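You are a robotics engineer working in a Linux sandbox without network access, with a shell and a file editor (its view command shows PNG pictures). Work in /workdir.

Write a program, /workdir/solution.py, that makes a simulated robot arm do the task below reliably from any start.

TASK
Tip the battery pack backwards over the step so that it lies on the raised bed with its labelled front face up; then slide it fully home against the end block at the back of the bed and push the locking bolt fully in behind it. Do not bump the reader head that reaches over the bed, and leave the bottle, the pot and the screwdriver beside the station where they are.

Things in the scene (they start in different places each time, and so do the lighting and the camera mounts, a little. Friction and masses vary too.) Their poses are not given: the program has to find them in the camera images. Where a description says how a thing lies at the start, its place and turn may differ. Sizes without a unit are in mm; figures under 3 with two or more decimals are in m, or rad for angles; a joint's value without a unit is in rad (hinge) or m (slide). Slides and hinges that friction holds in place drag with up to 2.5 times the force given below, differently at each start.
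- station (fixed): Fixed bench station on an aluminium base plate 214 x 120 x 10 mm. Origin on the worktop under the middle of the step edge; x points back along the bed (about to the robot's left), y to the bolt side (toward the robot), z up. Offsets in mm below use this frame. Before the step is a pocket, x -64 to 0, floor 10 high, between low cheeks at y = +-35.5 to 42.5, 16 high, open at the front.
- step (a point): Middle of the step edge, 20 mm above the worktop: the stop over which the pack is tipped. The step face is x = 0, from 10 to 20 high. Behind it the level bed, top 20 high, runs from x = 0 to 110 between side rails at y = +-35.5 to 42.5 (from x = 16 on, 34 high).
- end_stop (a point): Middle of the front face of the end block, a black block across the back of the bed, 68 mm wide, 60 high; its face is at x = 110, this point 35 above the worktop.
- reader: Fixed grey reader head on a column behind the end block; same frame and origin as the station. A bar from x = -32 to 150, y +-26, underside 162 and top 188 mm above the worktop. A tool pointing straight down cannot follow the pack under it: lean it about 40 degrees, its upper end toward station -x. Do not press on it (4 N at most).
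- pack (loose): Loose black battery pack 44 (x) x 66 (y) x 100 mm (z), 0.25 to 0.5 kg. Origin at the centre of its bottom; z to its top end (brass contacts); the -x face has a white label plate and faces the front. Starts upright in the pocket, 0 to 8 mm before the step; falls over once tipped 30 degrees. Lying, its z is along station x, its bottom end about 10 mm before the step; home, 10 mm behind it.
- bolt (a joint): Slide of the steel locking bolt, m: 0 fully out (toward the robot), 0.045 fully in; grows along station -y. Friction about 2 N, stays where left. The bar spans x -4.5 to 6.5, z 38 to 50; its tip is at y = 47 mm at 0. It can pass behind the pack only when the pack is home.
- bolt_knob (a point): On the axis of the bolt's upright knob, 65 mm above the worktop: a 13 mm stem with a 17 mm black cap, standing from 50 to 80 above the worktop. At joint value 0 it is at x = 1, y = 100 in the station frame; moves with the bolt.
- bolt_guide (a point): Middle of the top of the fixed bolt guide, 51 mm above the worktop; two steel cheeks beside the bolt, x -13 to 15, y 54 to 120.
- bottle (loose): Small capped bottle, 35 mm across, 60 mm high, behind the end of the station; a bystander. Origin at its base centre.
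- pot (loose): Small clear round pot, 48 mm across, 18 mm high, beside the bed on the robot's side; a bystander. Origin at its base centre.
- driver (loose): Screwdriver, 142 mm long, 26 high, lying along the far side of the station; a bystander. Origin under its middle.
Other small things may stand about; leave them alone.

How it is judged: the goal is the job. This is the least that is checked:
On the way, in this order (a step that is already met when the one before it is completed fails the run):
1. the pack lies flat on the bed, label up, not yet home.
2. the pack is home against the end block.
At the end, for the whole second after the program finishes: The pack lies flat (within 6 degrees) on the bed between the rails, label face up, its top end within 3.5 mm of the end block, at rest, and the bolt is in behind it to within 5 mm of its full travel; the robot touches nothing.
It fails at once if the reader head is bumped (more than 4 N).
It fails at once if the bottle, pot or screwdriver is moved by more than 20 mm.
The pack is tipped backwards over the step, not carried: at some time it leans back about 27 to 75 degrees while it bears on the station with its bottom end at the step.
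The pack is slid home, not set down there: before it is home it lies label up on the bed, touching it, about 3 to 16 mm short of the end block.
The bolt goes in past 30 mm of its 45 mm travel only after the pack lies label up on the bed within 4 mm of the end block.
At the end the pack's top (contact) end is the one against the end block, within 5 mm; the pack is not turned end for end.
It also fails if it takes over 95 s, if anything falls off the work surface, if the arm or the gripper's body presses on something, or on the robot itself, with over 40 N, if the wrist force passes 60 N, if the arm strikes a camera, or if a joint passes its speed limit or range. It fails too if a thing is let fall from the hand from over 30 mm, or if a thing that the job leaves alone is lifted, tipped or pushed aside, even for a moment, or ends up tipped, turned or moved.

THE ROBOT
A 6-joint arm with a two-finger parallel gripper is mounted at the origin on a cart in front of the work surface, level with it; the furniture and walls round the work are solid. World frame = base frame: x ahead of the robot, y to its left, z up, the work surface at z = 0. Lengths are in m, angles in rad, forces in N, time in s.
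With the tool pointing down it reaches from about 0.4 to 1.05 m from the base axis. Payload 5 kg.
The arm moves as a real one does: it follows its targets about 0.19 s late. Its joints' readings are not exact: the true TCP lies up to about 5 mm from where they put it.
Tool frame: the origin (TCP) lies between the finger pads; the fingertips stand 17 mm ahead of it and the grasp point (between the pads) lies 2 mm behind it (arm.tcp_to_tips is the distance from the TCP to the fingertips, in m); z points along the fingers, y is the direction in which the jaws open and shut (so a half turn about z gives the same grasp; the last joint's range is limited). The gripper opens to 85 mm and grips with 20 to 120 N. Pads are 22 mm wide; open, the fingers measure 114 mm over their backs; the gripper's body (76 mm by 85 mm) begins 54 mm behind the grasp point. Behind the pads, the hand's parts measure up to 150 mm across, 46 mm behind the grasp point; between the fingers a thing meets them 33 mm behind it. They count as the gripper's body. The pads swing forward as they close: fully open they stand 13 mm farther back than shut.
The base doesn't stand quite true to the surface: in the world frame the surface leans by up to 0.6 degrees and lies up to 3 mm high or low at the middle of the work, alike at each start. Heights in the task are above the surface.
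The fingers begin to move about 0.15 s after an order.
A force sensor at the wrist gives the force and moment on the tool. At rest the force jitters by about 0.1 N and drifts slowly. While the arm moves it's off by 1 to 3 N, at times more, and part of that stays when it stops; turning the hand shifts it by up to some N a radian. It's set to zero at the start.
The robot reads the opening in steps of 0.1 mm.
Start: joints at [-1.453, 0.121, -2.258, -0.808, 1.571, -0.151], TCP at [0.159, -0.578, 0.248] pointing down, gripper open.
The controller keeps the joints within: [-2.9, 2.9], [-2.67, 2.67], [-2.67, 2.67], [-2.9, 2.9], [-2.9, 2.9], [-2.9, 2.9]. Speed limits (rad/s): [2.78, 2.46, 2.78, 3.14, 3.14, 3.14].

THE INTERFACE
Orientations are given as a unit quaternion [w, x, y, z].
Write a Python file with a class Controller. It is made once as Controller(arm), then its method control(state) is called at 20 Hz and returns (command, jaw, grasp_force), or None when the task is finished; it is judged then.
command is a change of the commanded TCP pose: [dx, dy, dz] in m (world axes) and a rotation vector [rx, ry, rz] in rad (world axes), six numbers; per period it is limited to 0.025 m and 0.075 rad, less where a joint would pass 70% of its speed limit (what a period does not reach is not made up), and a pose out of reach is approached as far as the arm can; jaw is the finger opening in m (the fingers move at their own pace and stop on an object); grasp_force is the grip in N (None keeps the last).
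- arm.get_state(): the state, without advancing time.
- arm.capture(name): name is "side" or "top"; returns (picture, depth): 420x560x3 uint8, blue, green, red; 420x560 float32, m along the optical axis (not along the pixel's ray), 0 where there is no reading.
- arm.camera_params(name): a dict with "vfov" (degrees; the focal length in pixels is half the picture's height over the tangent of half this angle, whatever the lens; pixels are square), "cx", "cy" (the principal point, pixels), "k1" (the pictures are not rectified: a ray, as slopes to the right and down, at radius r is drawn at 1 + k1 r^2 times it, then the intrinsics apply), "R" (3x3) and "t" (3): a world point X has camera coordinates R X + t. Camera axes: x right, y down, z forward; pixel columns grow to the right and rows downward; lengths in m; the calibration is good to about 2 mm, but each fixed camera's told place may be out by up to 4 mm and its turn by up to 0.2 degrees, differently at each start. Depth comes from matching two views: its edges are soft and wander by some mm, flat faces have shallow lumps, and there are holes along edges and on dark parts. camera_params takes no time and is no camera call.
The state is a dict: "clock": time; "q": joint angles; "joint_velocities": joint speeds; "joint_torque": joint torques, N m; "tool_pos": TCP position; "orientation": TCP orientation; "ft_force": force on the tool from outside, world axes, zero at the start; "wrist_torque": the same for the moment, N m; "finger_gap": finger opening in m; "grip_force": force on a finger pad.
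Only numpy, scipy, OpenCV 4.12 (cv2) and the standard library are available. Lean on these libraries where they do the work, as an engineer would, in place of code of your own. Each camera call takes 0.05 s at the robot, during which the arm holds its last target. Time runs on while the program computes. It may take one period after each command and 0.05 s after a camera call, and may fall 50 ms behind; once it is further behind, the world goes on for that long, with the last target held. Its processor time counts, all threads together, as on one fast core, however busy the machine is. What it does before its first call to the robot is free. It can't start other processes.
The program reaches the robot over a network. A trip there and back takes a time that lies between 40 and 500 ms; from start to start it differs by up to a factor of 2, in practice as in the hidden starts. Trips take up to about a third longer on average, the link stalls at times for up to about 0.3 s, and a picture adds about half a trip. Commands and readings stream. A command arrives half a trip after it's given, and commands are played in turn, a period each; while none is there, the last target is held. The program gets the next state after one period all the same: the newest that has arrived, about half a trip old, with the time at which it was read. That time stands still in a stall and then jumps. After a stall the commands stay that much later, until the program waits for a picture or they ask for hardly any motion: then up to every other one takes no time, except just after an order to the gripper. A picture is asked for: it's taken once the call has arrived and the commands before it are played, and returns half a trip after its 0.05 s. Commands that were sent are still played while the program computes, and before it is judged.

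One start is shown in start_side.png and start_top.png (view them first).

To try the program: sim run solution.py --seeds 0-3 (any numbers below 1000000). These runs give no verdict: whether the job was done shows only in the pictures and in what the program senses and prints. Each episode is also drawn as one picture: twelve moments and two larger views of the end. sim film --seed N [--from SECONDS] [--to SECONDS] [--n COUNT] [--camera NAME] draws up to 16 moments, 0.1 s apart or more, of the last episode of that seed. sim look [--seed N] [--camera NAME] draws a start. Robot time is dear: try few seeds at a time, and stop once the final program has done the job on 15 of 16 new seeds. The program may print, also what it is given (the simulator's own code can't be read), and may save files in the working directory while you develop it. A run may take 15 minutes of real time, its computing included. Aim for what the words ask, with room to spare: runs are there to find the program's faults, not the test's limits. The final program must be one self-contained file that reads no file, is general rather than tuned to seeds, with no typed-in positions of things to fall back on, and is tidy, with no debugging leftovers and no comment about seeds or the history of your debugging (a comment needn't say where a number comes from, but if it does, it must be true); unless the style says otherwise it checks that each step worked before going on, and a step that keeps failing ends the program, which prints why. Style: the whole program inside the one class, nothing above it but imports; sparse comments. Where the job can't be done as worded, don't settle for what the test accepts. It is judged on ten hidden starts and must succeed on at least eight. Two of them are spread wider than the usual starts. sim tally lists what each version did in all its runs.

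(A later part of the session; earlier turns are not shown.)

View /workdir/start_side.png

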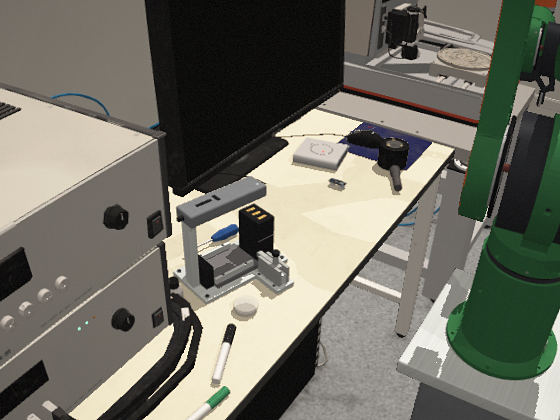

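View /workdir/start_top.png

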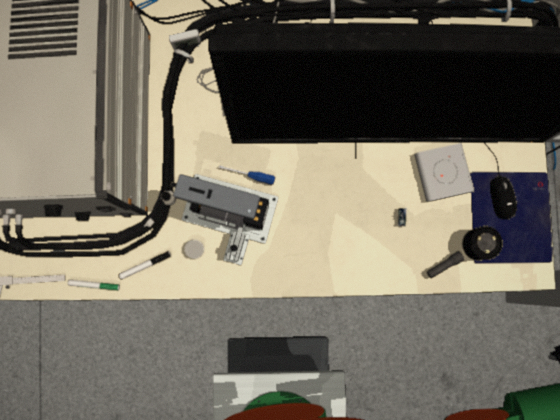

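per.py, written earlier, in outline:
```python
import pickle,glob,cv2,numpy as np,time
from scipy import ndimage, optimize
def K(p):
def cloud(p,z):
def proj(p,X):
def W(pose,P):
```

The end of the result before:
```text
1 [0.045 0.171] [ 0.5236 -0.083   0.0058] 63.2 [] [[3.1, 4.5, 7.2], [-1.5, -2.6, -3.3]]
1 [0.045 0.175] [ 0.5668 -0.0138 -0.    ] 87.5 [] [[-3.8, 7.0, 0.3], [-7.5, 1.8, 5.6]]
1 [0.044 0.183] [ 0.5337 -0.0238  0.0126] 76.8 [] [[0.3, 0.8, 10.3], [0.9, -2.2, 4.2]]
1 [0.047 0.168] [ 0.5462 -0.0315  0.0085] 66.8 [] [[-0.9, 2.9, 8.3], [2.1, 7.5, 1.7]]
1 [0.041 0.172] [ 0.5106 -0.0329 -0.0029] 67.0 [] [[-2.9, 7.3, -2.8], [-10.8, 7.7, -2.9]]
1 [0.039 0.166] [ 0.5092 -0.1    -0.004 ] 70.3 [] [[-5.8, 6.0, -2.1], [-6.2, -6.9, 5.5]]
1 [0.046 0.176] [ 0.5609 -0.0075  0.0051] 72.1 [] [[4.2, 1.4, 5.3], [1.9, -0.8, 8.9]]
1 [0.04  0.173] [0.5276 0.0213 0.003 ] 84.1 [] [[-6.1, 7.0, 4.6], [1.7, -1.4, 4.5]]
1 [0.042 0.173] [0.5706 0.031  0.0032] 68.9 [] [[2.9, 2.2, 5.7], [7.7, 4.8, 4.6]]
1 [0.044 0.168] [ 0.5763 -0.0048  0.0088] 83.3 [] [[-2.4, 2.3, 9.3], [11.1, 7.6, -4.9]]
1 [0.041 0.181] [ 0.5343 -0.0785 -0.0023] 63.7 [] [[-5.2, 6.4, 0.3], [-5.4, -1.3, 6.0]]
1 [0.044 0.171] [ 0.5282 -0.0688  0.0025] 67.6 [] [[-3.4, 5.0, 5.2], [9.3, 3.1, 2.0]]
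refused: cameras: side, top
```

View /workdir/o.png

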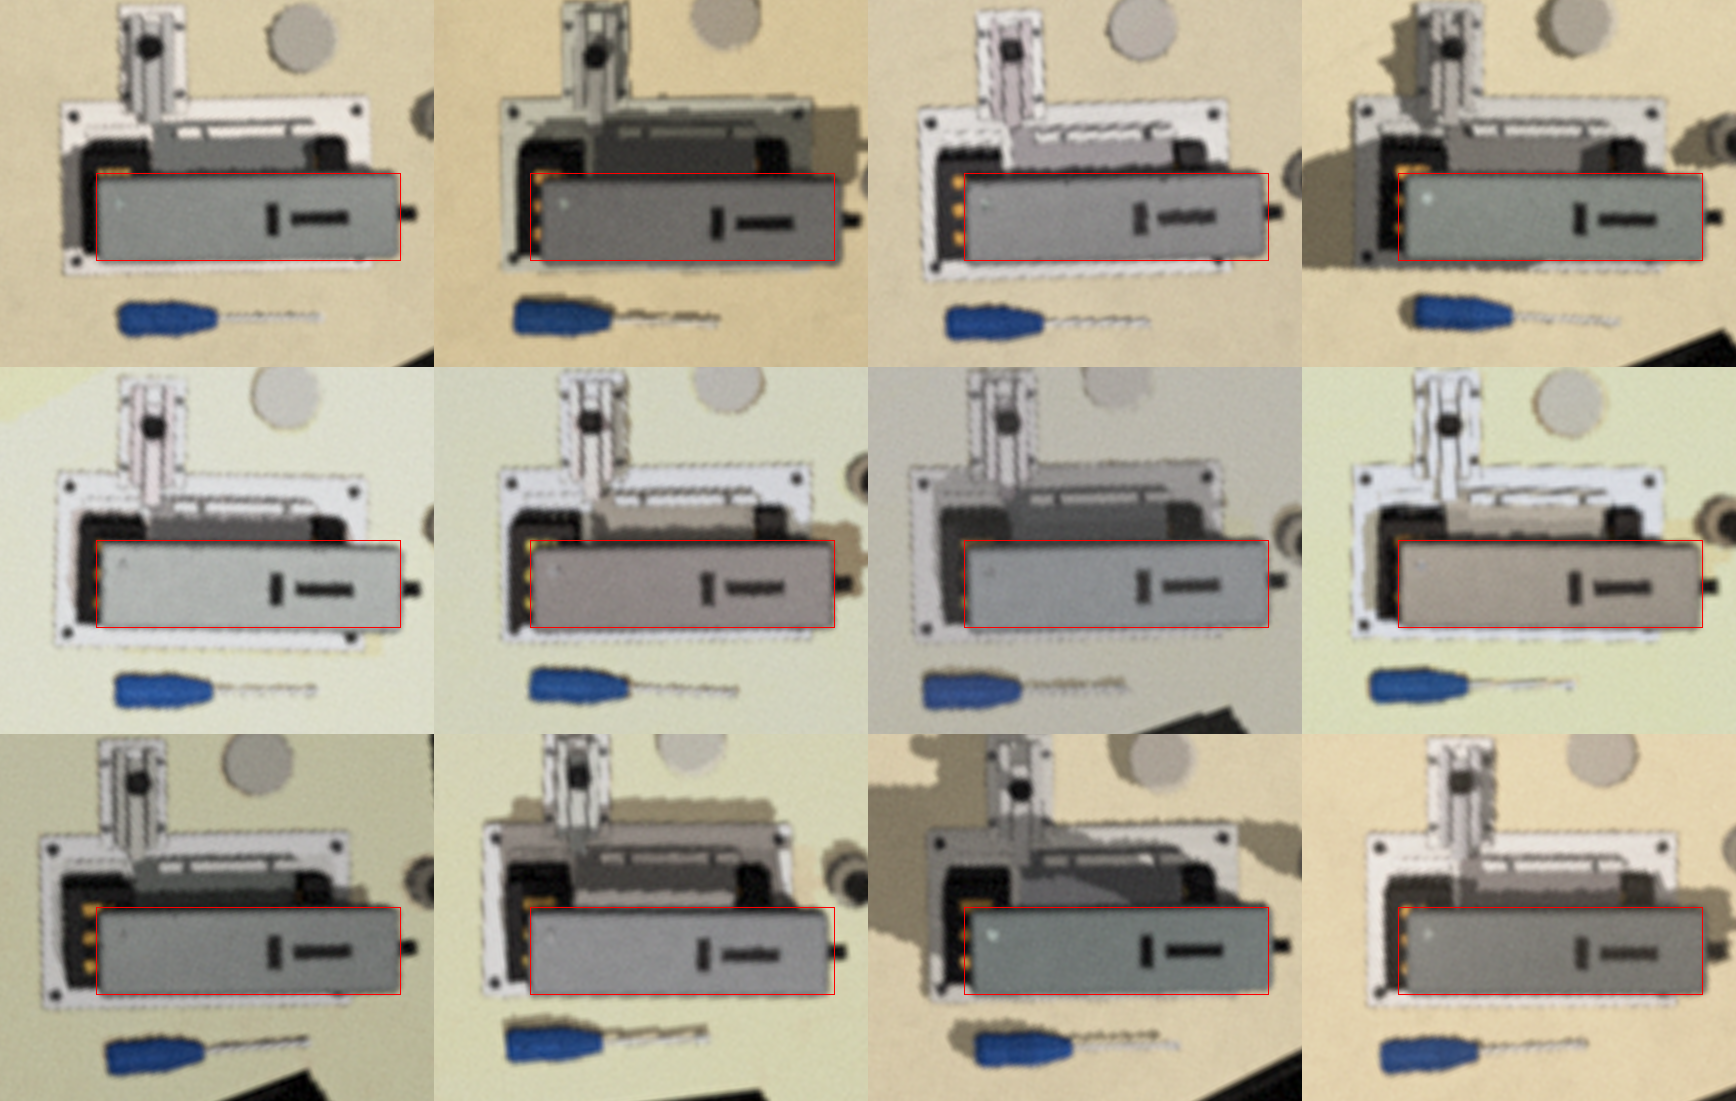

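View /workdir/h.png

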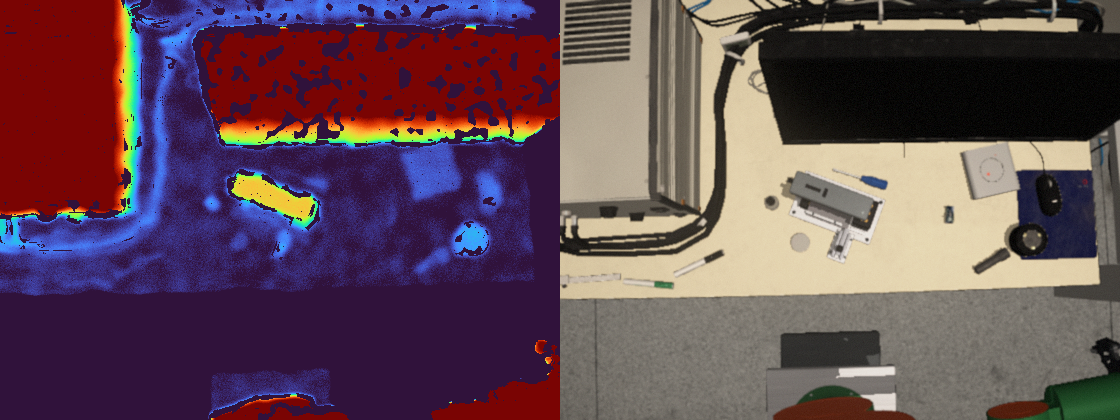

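```bash
cd /workdir; cat > per2.py <<'E'
from per import *
def box_edges(x0,x1,y0,y1,z): return [((x0,y0,z),(x1,y0,z)),((x0,y1,z),(x1,y1,z)),((x0,y0,z),(x0,y1,z)),((x1,y0,z),(x1,y1,z))]
E={'top':box_edges(-32,150,-26,26,187),
   'side':box_edges(-32,150,-26,26,187)+[((-32,26,162),(150,26,162)),((-32,26,162),(-32,26,188))]}
def fit(p,im,pose,edges):
    g=cv2.GaussianBlur(np.log(im.astype(np.float32)+25),(0,0),.7)
    seg=np.array(edges)*1e-3; P=[];D=[]
    for a,b in seg:
        n=int(np.linalg.norm(b-a)/.003); t=np.linspace(.08,.92,n)[:,None]; P.append(a+t*(b-a)); D.append(np.tile(b-a,(n,1)))
    P=np.vstack(P);D=np.vstack(D)
    t=proj(p,W(pose,P+.01*D))-proj(p,W(pose,P)); nrm=t[:,::-1]*[1,-1]/np.linalg.norm(t,axis=1,keepdims=True)
    c=np.array([.059,0,0])
    def score(q):
        q=np.atleast_2d(q); a=q[:,2:3]*.01; L=P-c
        Q=np.stack([L[:,0]*np.cos(a)-L[:,1]*np.sin(a)+q[:,:1]*1e-3,L[:,0]*np.sin(a)+L[:,1]*np.cos(a)+q[:,1:2]*1e-3,L[:,2]+0*a],-1)+c
        uv=proj(p,W(pose,Q))
        f=lambda u:cv2.remap(g,u.astype(np.float32),None,cv2.INTER_LINEAR)
        return np.sqrt(np.linalg.norm(f(uv+.7*nrm)-f(uv-.7*nrm),axis=-1)).mean(1)
    best=np.zeros(3)
    for step,n in(((2,2,1.5),(7,7,3)),((.6,.6,.5),(3,3,3)),((.2,.2,.15),(3,3,3))):
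        G=best+np.stack(np.meshgrid(*[np.arange(-k,k+1)*s for s,k in zip(step,n)]),-1).reshape(-1,3); s=score(G); best=G[s.argmax()]
    out=pose.copy(); out[3]+=best[2]*.01; out[:3]=0; out[:3]=W(pose,c+[best[0]*1e-3,best[1]*1e-3,0])-W(out,c)
    return out,s.max(),best
if __name__=='__main__':
  T={'top':[],'side':[]};M=[];M2=[]
  for f in sorted(glob.glob('data/p_*.pkl')):
    d=pickle.load(open(f,'rb')); X=cloud(d['top_p'],d['top'][0][1]); p0=coarse(X)[0][2]; p0[2]=0
    r={}
    for n in T:
        t0=time.time();pose,s,b=fit(d[n+'_p'],d[n][0][0],p0,E[n]);t0=time.time()-t0; r[n]=pose
        print(n,(pose[:2]*1e3).round(1),np.degrees(pose[3]).round(2),s.round(2),b.round(1),round(t0,2),end=' | ')
        c=proj(d[n+'_p'],W(pose,np.array([.04,.02,.09]))).astype(int)-75
        im=cv2.resize(d[n][0][0][c[1]:c[1]+150,c[0]:c[0]+150],None,fx=3,fy=3,interpolation=cv2.INTER_CUBIC)
        for e in E[n]+box_edges(-70,144,-60,60,10)+box_edges(-7,9,92,108,80):
            u=((proj(d[n+'_p'],W(pose,np.array(e)*1e-3))-c+.5)*3-.5).round().astype(int); cv2.line(im,u[0],u[1],(0,0,255),1)
        T[n].append(im)
        g=np.mgrid[-.09:.15:.0004,-.09:.17:.0004]
        if n=='top':
          for z,MM in((.01,M),(.08,M2)):
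            uv=proj(d['top_p'],W(pose,np.dstack([g[1],g[0],g[0]*0+z]))).astype(np.float32); MM.append(cv2.remap(d['top'][0][0],uv,None,cv2.INTER_CUBIC))
    print(((r['side']-r['top'])*[1e3,1e3,1e3,57.3]).round(1))
  cv2.imwrite('o.png',np.vstack([np.hstack(T['side'][i:i+4]) for i in range(0,12,4)]))
  o=[]
  for MM in (M,M2):
    m=np.mean(MM,0).astype(np.uint8)
    for k in range(-80,170,20):
        cv2.line(m,(int((k+90)/.4),0),(int((k+90)/.4),700),(0,0,255) if k else (255,0,0),1);cv2.line(m,(0,int((k+90)/.4)),(700,int((k+90)/.4)),(0,0,255) if k else (255,0,0),1)
    o.append(m[::-1])
  cv2.imwrite('h.png',np.hstack(o))
E
python3 per2.py
```

View /workdir/o.png

View /workdir/h.png

```text
top [526.9 -85.4] 64.38 0.68 [-0.6 -2.8  2. ] 0.1 | side [521.3 -76.2] 65.27 0.7 [5.  7.2 3.6] 0.1 | [-5.6  9.1  0.   0.9]
top [571.7  -9. ] 87.3 0.66 [ 5.  -4.8 -0.3] 0.07 | side [576.2 -17.2] 87.02 0.78 [ -3.  -10.   -0.8] 0.11 | [ 4.5 -8.2  0.  -0.3]
top [539.2 -25. ] 78.84 0.67 [-0.  -3.6  3.5] 0.08 | side [545.5 -30.6] 78.84 0.81 [ -4.  -11.    3.5] 0.11 | [ 6.3 -5.6  0.   0. ]
top [552.3 -30.2] 67.96 0.63 [ 3.6 -4.   2. ] 0.08 | side [550.5 -22.5] 66.16 0.77 [10.  -1.2 -1.2] 0.1 | [-1.8  7.7  0.  -1.8]
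top [513.7 -32.2] 66.38 0.66 [ 1.8 -3.2 -1. ] 0.07 | side [518.8 -31.8] 66.7 0.71 [ 4.2 -7.4 -0.5] 0.11 | [5.1 0.4 0.  0.3]
top [ 513.2 -101.6] 70.96 0.68 [-0.2 -3.6  1.2] 0.08 | side [ 518.3 -105. ] 71.33 0.81 [-1.6 -9.2  1.8] 0.1 | [ 5.2 -3.3  0.   0.4]
top [566.6  -7.3] 73.25 0.59 [ 2.  -4.2  2. ] 0.07 | side [570.1 -10.1] 73.63 0.86 [ 0.4 -8.   2.6] 0.11 | [ 3.5 -2.8  0.   0.4]
top [530.2  20.6] 83.51 0.72 [-0.4 -3.2 -1. ] 0.07 | side [536.    8.4] 83.37 0.67 [-12.  -10.4  -1.3] 0.1 | [  5.8 -12.3   0.   -0.1]
top [574.4  31.3] 69.83 0.72 [ 1.6 -2.4  1.6] 0.07 | side [577.9  28.8] 69.83 0.92 [ 0.6 -6.6  1.6] 0.12 | [ 3.6 -2.4  0.   0. ]
top [581.5  -7. ] 83.13 0.65 [-1.6 -5.6 -0.3] 0.07 | side [572.5   4. ] 82.7 0.77 [ 8.2  4.2 -1. ] 0.13 | [-9.  10.9  0.  -0.4]
top [538.9 -76.7] 65.44 0.63 [ 3.6 -1.6  3. ] 0.07 | side [554.1 -78. ] 64.87 0.62 [  9.2 -16.4   2. ] 0.1 | [15.2 -1.3  0.  -0.6]
top [531.7 -67. ] 67.4 0.62 [ 3.  -2.8 -0.4] 0.08 | side [534.7 -63.3] 68.54 0.63 [ 7.6 -3.   1.6] 0.13 | [3.  3.7 0.  1.1]
```

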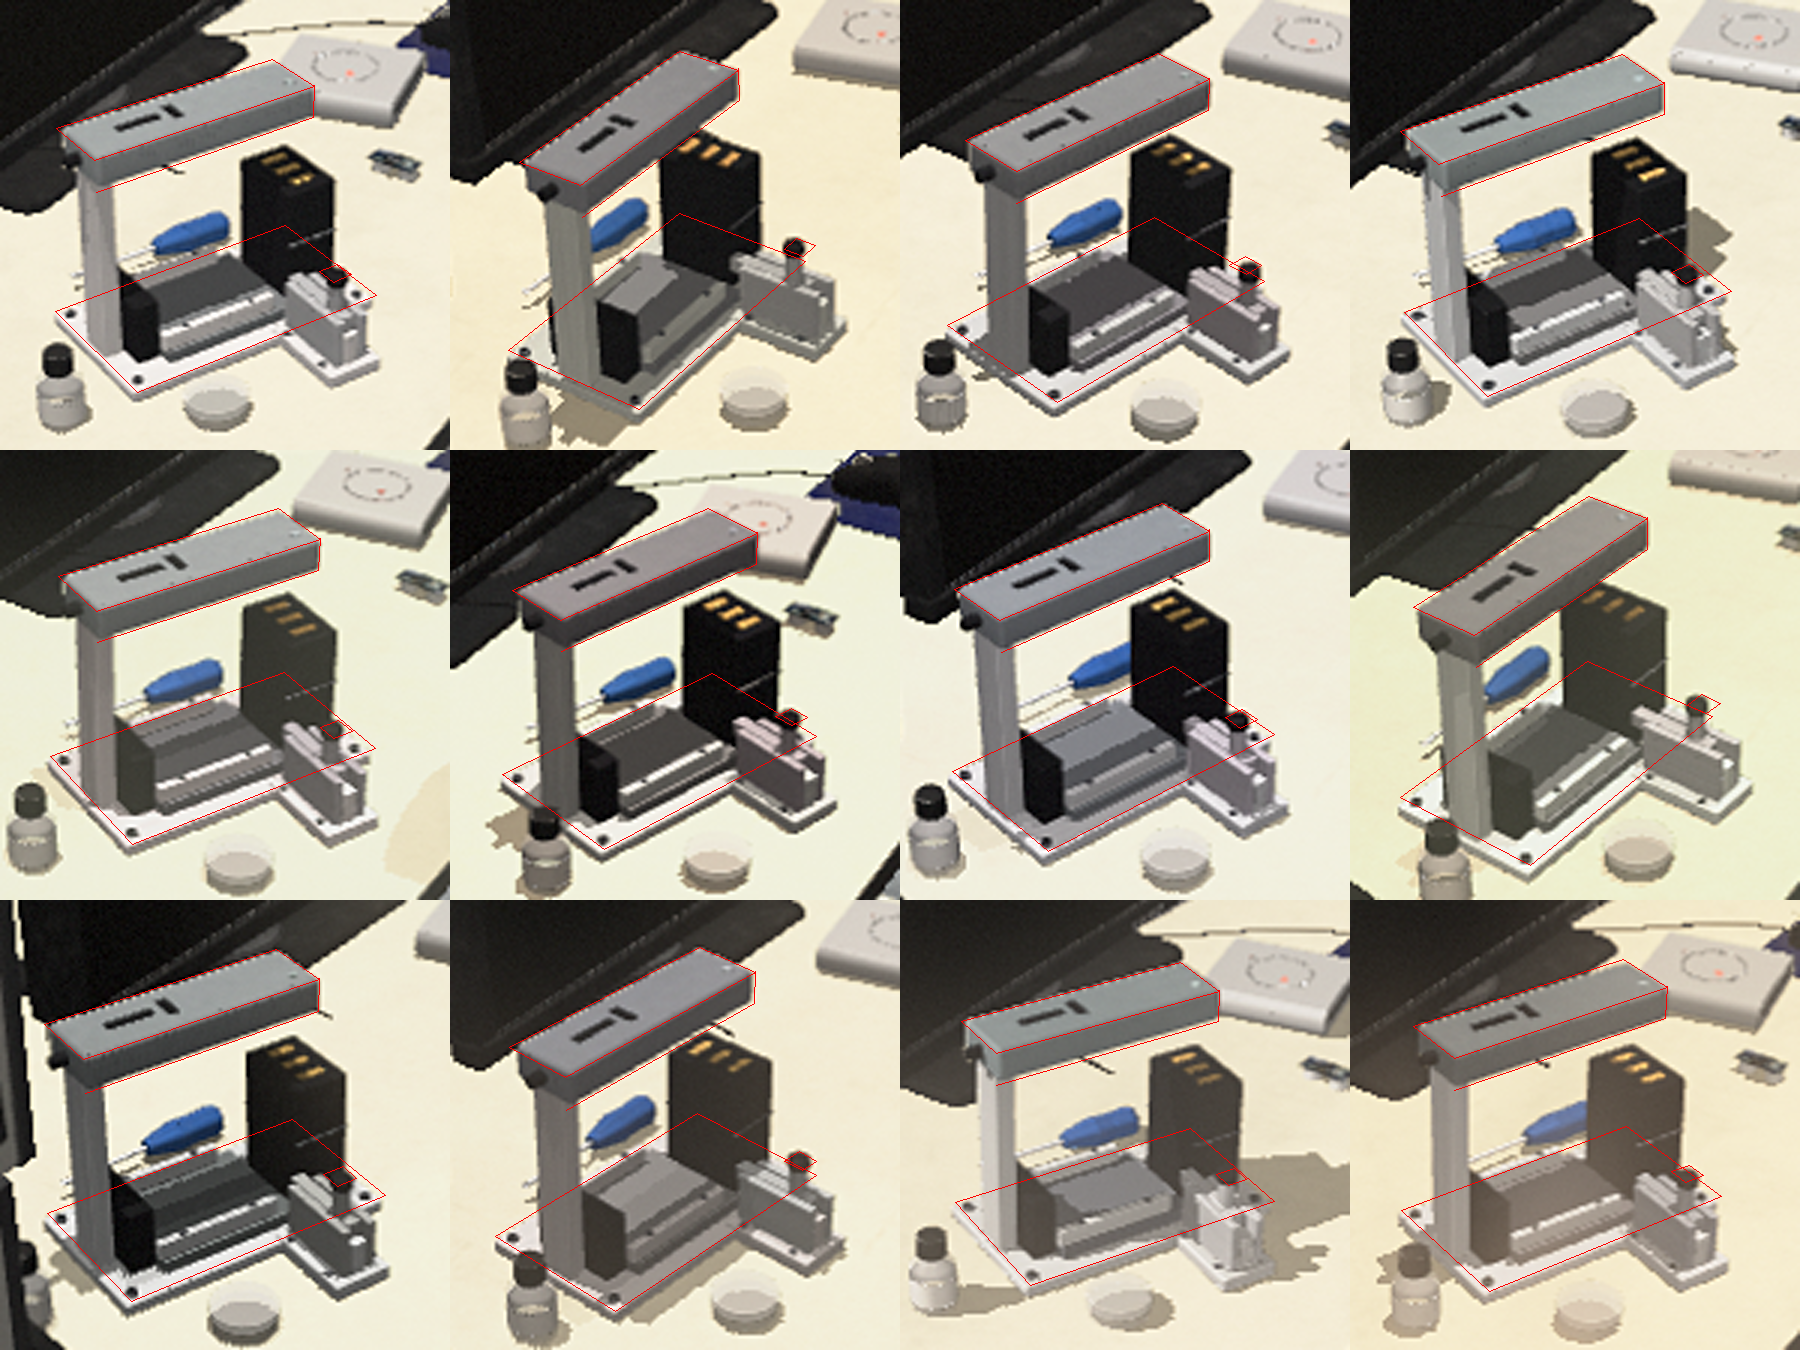

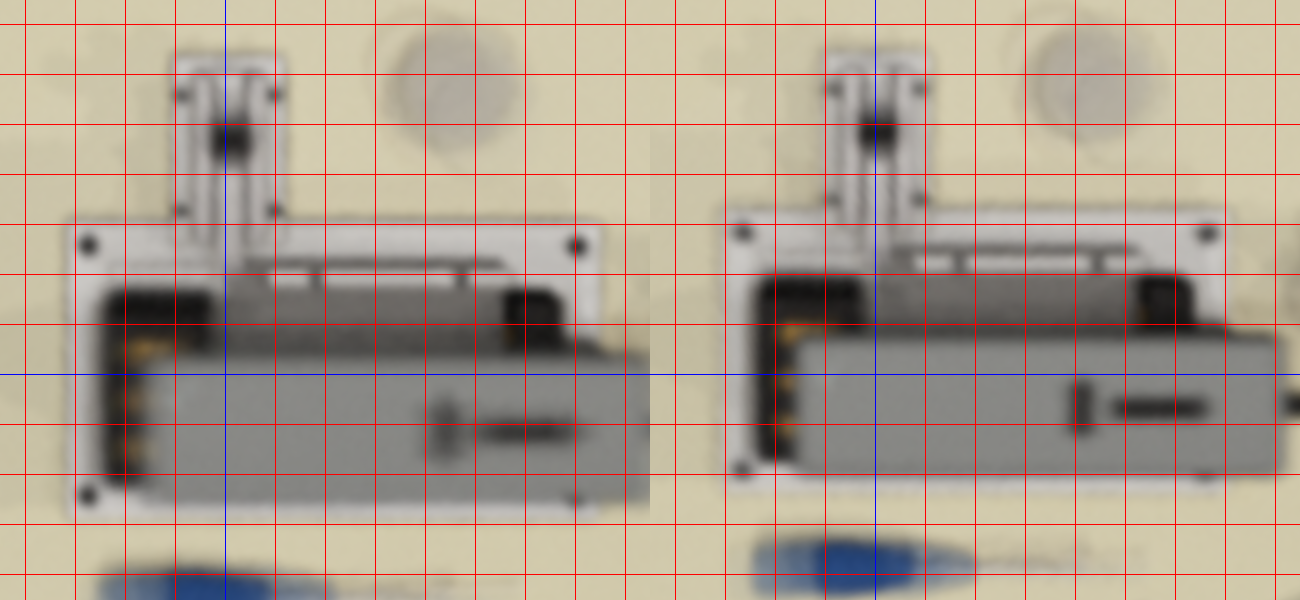

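```bash
cd /workdir; cat > solution.py <<'E'
import cv2
import numpy as np
from scipy.spatial.transform import Rotation


class Controller:
    """Tips the pack, slides it home and shoots the bolt, all by pushing with a leaning hand.

    Positions are in mm in the station frame. The hand is placed by its "nose",
    the upper front edge of the fingertips; the "heel" is their lower edge.
    """

    class Failure(Exception):
        pass

    DT = 0.05
    LEAN = np.radians(50)
    PAD_WIDTH = 22.0
    HEEL_DROP = PAD_WIDTH * np.sin(LEAN)
    FORK_GAP = 0.02
    X, Y, Z = np.eye(3)

    def __init__(self, arm):
        self.arm = arm
        self.cameras = {name: arm.camera_params(name) for name in ("top", "side")}
        self.rays = {name: self.pixel_rays(cam) for name, cam in self.cameras.items()}
        self.state = arm.get_state()
        self.target = self.state["tool_pos"].copy()
        self.target_turn = self.tool_turn()
        self.jaw = self.FORK_GAP
        self.origin = self.axes = None
        self.hand_turn = Rotation.from_euler("y", np.pi - self.LEAN)
        self.nose_offset = self.hand_turn.apply([-self.PAD_WIDTH / 2, 0, arm.tcp_to_tips * 1e3])
        self.script = self.job()

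    def control(self, state):
        self.state = state
        try:
            return next(self.script), self.jaw, 40.0
        except StopIteration:
            return None

    def job(self):
        self.locate_station()
        yield from self.approach()
        yield from self.find_worktop()
        yield from self.seat_pack()
        yield from self.tip_pack()

    def approach(self):
        above = self.tcp_for([-130, 0, 200])
        yield from self.glide(above, self.axes * self.hand_turn, 250)
        yield from self.move([-100, 0, 60], 150)
        yield from self.settle()

    def find_worktop(self):
        yield from self.move([-85, 0, self.HEEL_DROP + 10], 60)
        contact = yield from self.touch(-self.Z, 22, 4)
        self.origin += self.axes.apply(self.Z) * (contact[2] - self.HEEL_DROP) / 1e3
        print("z", contact)

    def seat_pack(self):
        yield from self.move([-85, 0, 34], 60)
        yield from self.move([-62, 0, 34], 60)
        contact = yield from self.touch(self.X, 28, 9)
        print("x", contact)

    def tip_pack(self):
        yield from self.move([-60, 0, 34], 60)
        yield from self.settle()

    # Motion

    def tool_turn(self):
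        return Rotation.from_quat(self.state["orientation"], scalar_first=True)

    def tcp_for(self, nose):
        return self.origin + self.axes.apply(np.asarray(nose, float) - self.nose_offset) / 1e3

    def nose_at(self, tcp):
        return self.axes.inv().apply(tcp - self.origin) * 1e3 + self.nose_offset

    def nose(self):
        return self.nose_at(self.state["tool_pos"])

    def force(self):
        return self.axes.inv().apply(self.state["ft_force"])

    def command(self, pos, turn=None):
        turn = self.target_turn if turn is None else turn
        step = np.r_[pos - self.target, (turn * self.target_turn.inv()).as_rotvec()]
        self.target, self.target_turn = pos, turn
        return step

    def glide(self, pos, turn, speed):
        start, start_turn = self.target, self.target_turn
        swing = (turn * start_turn.inv()).as_rotvec()
        duration = max(np.linalg.norm(pos - start) * 1e3 / speed, np.linalg.norm(swing) / 0.5, 0.3)
        for t in np.linspace(0, 1, int(duration / self.DT) + 1)[1:]:
            s = (1 - np.cos(np.pi * t)) / 2
            yield self.command(start + s * (pos - start), Rotation.from_rotvec(s * swing) * start_turn)

    def move(self, nose, speed):
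        yield from self.glide(self.tcp_for(nose), self.target_turn, speed)

    def settle(self):
        for _ in range(30):
            yield np.zeros(6)

    def touch(self, direction, reach, limit, lead=2.0):
        yield from self.settle()
        start, commanded, rest = self.nose(), self.nose_at(self.target), self.force()
        sent = 0.0
        while True:
            gone = (self.nose() - start) @ direction
            if (rest - self.force()) @ direction > limit:
                contact = self.nose()
                yield self.command(self.tcp_for(commanded + direction * (gone - 1)))
                return contact
            if gone > reach:
                return None
            sent = max(sent, min(sent + 0.3, gone + lead))
            yield self.command(self.tcp_for(commanded + direction * sent))

    # Vision

    @staticmethod
    def intrinsics(cam):
        f = 210 / np.tan(np.radians(cam["vfov"]) / 2)
        return np.array([[f, 0, cam["cx"]], [0, f, cam["cy"]], [0, 0, 1]]), np.array([cam["k1"], 0, 0, 0])

    def pixel_rays(self, cam):
        pixels = np.dstack(np.meshgrid(np.arange(560.0), np.arange(420.0))).reshape(-1, 1, 2)
        slopes = cv2.undistortPoints(pixels, *self.intrinsics(cam)).reshape(420, 560, 2)
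        return np.dstack([slopes, np.ones((420, 560))]) @ cam["R"]

    def eye(self, name):
        return -self.cameras[name]["t"] @ self.cameras[name]["R"]

    def project(self, name, points):
        cam = self.cameras[name]
        matrix, lens = self.intrinsics(cam)
        local = points @ cam["R"].T + cam["t"]
        slopes = local[..., :2] / local[..., 2:]
        slopes = slopes * (1 + lens[0] * (slopes ** 2).sum(-1, keepdims=True))
        return (slopes * matrix[0, 0] + matrix[:2, 2]).astype(np.float32)

    @staticmethod
    def place(poses, points):
        """World positions of station points for each pose (x, y, yaw)."""
        x, y, yaw = np.atleast_2d(poses).T[..., None]
        px, py, pz = np.asarray(points, float).T / 1e3
        c, s = np.cos(yaw), np.sin(yaw)
        return np.stack([x + c * px - s * py, y + s * px + c * py, pz + 0 * x], -1)

    def find_reader(self, depth):
        points = self.eye("top") + self.rays["top"] * depth[..., None]
        level = (np.abs(points[..., 2] - 0.188) < 0.022) & (depth > 0)
        mask = cv2.morphologyEx(level.astype(np.uint8), cv2.MORPH_CLOSE, np.ones((3, 3)))
        count, labels, stats, _ = cv2.connectedComponentsWithStats(cv2.morphologyEx(mask, cv2.MORPH_OPEN, np.ones((5, 5))))
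        best, pose = 0.05, None
        for label in 1 + np.flatnonzero(stats[1:, cv2.CC_STAT_AREA] > 500):
            flat = points[(labels == label) & level, :2]
            spread, axes = np.linalg.eigh(np.cov(flat.T))
            misfit = np.abs(np.sqrt(12 * spread) - [0.052, 0.182]).sum()
            if misfit < best:
                back = axes[:, 1] * np.sign(axes[1, 1])
                best, pose = misfit, np.r_[flat.mean(0) - 0.059 * back, np.arctan2(back[1], back[0])]
        return pose

    def fit_edges(self, name, picture, pose):
        corners = [(-32, -26, 187), (150, -26, 187), (150, 26, 187), (-32, 26, 187)]
        edges = list(zip(corners, corners[1:] + corners[:1]))
        edges += [((-32, 26, 162), (130, 26, 162)), ((25, 60, 10), (150, 60, 10))]
        if name == "top":
            edges += [((-64, -60, 10), (-64, 60, 10)), ((-64, 60, 10), (-25, 60, 10)), ((150, 25, 10), (150, 60, 10))]
        else:
            edges += [((-32, 26, 162), (-32, 26, 188)), ((150, -60, 10), (150, 60, 10))]
        lines = [np.linspace(a, b, int(np.linalg.norm(np.subtract(a, b)) / 4))[1:-1] for a, b in edges]
        points = np.vstack(lines)
        along = np.vstack([np.gradient(self.project(name, self.place(pose, line))[0], axis=0) for line in lines])
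        across = 0.7 * along[:, ::-1] * np.float32([1, -1]) / np.linalg.norm(along, axis=1, keepdims=True)
        shade = cv2.GaussianBlur(np.log(picture.astype(np.float32) + 25), (0, 0), 0.7)
        for step, turn, n in ((0.002, 0.02, 11), (0.0007, 0.007, 3), (0.0002, 0.002, 3)):
            shifts = np.arange(-n, n + 1) * step
            poses = pose + np.stack(np.meshgrid(shifts, shifts, np.arange(-3, 4) * turn), -1).reshape(-1, 3)
            pixels = self.project(name, self.place(poses, points))
            contrast = (cv2.remap(shade, pixels + across, None, cv2.INTER_LINEAR)
                        - cv2.remap(shade, pixels - across, None, cv2.INTER_LINEAR))
            pose = poses[np.sqrt(np.linalg.norm(contrast, axis=-1)).mean(1).argmax()]
        return pose

    def locate_station(self):
        picture, depth = self.arm.capture("top")
        top = self.fit_edges("top", picture, self.find_reader(depth))
        side = self.fit_edges("side", self.arm.capture("side")[0], top)
        self.seen = {"top": top, "side": side}
        x, y, yaw = 0.65 * top + 0.35 * side
        self.origin, self.axes = np.array([x, y, 0.0]), Rotation.from_euler("z", yaw)
E
cat > mk.sh <<'E'
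#!/bin/bash
cat solution.py - > dev.py <<'F'

import pickle, os, time
_Base = Controller
class _Arm:
    def __init__(s, arm): s.a=arm; s.tcp_to_tips=arm.tcp_to_tips; s.pics=[]; s.camera_params=arm.camera_params; s.get_state=arm.get_state
    def capture(s,n):
        r=s.a.capture(n); s.pics.append((n,r)); return r
class Controller(_Base):
    def __init__(s, arm):
        s.log=[]; super().__init__(_Arm(arm))
    def control(s, st):
        r=super().control(st)
        g=s.script; names=[]
        while g is not None and hasattr(g,'gi_code'): names.append(g.gi_code.co_name); g=g.gi_yieldfrom
        s.log.append((st,s.target.copy(),names))
        if r is None:
            os.makedirs('logs',exist_ok=True); fn='logs/%d.pkl'%int(time.time()*1000)
            pickle.dump(dict(log=s.log,pics=s.arm.pics,cams=s.cameras,origin=s.origin,axes=s.axes,off=s.nose_offset,seen=s.seen),open(fn,'wb')); print(fn)
        return r
F
E
chmod +x mk.sh
cat > off.py <<'E'
import pickle,glob,numpy as np,time
from solution import Controller
class A:
    tcp_to_tips=.017
    def __init__(s,d): s.d=d
    def camera_params(s,n): return s.d[n+'_p']
    def get_state(s): return s.d['state']
    def capture(s,n): return s.d[n][s.k]
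for f in sorted(glob.glob('data/p_*.pkl')):
    a=A(pickle.load(open(f,'rb'))); c=Controller(a)
    for a.k in (0,1):
        t=time.process_time(); c.locate_station(); t=time.process_time()-t
        print((c.seen['top']*[1e3,1e3,57.3]).round(1),((c.seen['side']-c.seen['top'])*[1e3,1e3,57.3]).round(1),round(t,2),end=' ')
    print()
E
cat > sh.py <<'E'
import pickle,sys,numpy as np
np.set_printoptions(suppress=True,linewidth=200,precision=1,floatmode='fixed')
d=pickle.load(open(sys.argv[1],'rb')); k=int(sys.argv[2]); pat=sys.argv[3] if len(sys.argv)>3 else ''
A=d['axes'].inv(); N=lambda p:A.apply(p-d['origin'])*1e3+d['off']
for i,(s,t,n) in enumerate(d['log']):
    if i%k==0 and pat in '/'.join(n): print(i,'%.2f'%s['clock'],'/'.join(n[1:]),N(t),N(s['tool_pos']),A.apply(s['ft_force']),'%.1f'%(s['finger_gap']*1e3),np.degrees(s['q']).round().astype(int) if len(sys.argv)>4 else '')
E
python3 off.py; ./mk.sh; sim run dev.py --seeds 0
```

```text
[526.5 -85.1  64.3] [-6.4  6.7  1.3] 0.57 [526.7 -85.   64.4] [-6.5  6.7  1.1] 0.4 
[573.6   3.5  87.7] [  2.5 -22.2   0.1] 0.46 [574.    3.8  88. ] [  2.2 -22.5  -0.2] 0.39 
[542.  -15.   78.7] [  1.5 -14.7   0.1] 0.43 [540.  -24.7  78.5] [ 3.3 -4.7  0.2] 0.37 
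[553.2 -29.8  68. ] [-2.7  6.2 -1.4] 0.41 [552.6 -31.9  68.3] [-2.2  8.4 -1.7] 0.41 
[514.6 -31.5  65.8] [ 3.3 -0.9  1.1] 0.42 [514.6 -31.5  65.6] [ 3.5 -1.1  1.5] 0.43 
[516.3 -97.2  71.3] [ 1.5 -7.8  0.6] 0.39 [516.6 -96.7  71.3] [ 1.  -8.3  0.5] 0.37 
[567.8  -6.1  73. ] [ 2.6 -3.1  1.3] 0.42 [567.7  -6.2  72.9] [ 2.5 -2.7  1.3] 0.42 
[531.6  21.5  83.5] [  4.5 -11.2   0.8] 0.36 [531.4  21.5  83.5] [  4.9 -11.2   0.9] 0.38 
[575.4  31.6  69.7] [ 2.5 -2.5  1. ] 0.4 [575.6  31.8  69.8] [ 2.4 -2.7  1. ] 0.37 
[581.4  -6.1  83.1] [-8.4  7.8  0.4] 0.39 [581.5  -6.1  83.3] [-8.3  7.8  0.4] 0.41 
[542.9 -67.1  65. ] [ 13.3 -11.5   0.3] 0.4 [542.9 -66.9  65. ] [ 13.1 -11.6   0.2] 0.42 
[538.4 -54.   67.9] [-4.3 -8.7  0.9] 0.42 [538.6 -54.1  68. ] [-4.5 -8.5  0.7] 0.41 
seed 0: ran (22.48 s, 0.17 s of it while the program computed)
  peaks (forces smoothed over 0.04 s; joint_speed as a share of its limit): {'wrist_N': 41.97, 'joint_speed': 0.3}
  printed:
    z [-85.24868544  -0.30059899  17.29229163]
    x [-45.9778427   -0.24692382  34.46331056]
    logs/1799214628855.pkl
seed 0 drawn, picture: /workdir/pics/film_13_0.png
1 run
```

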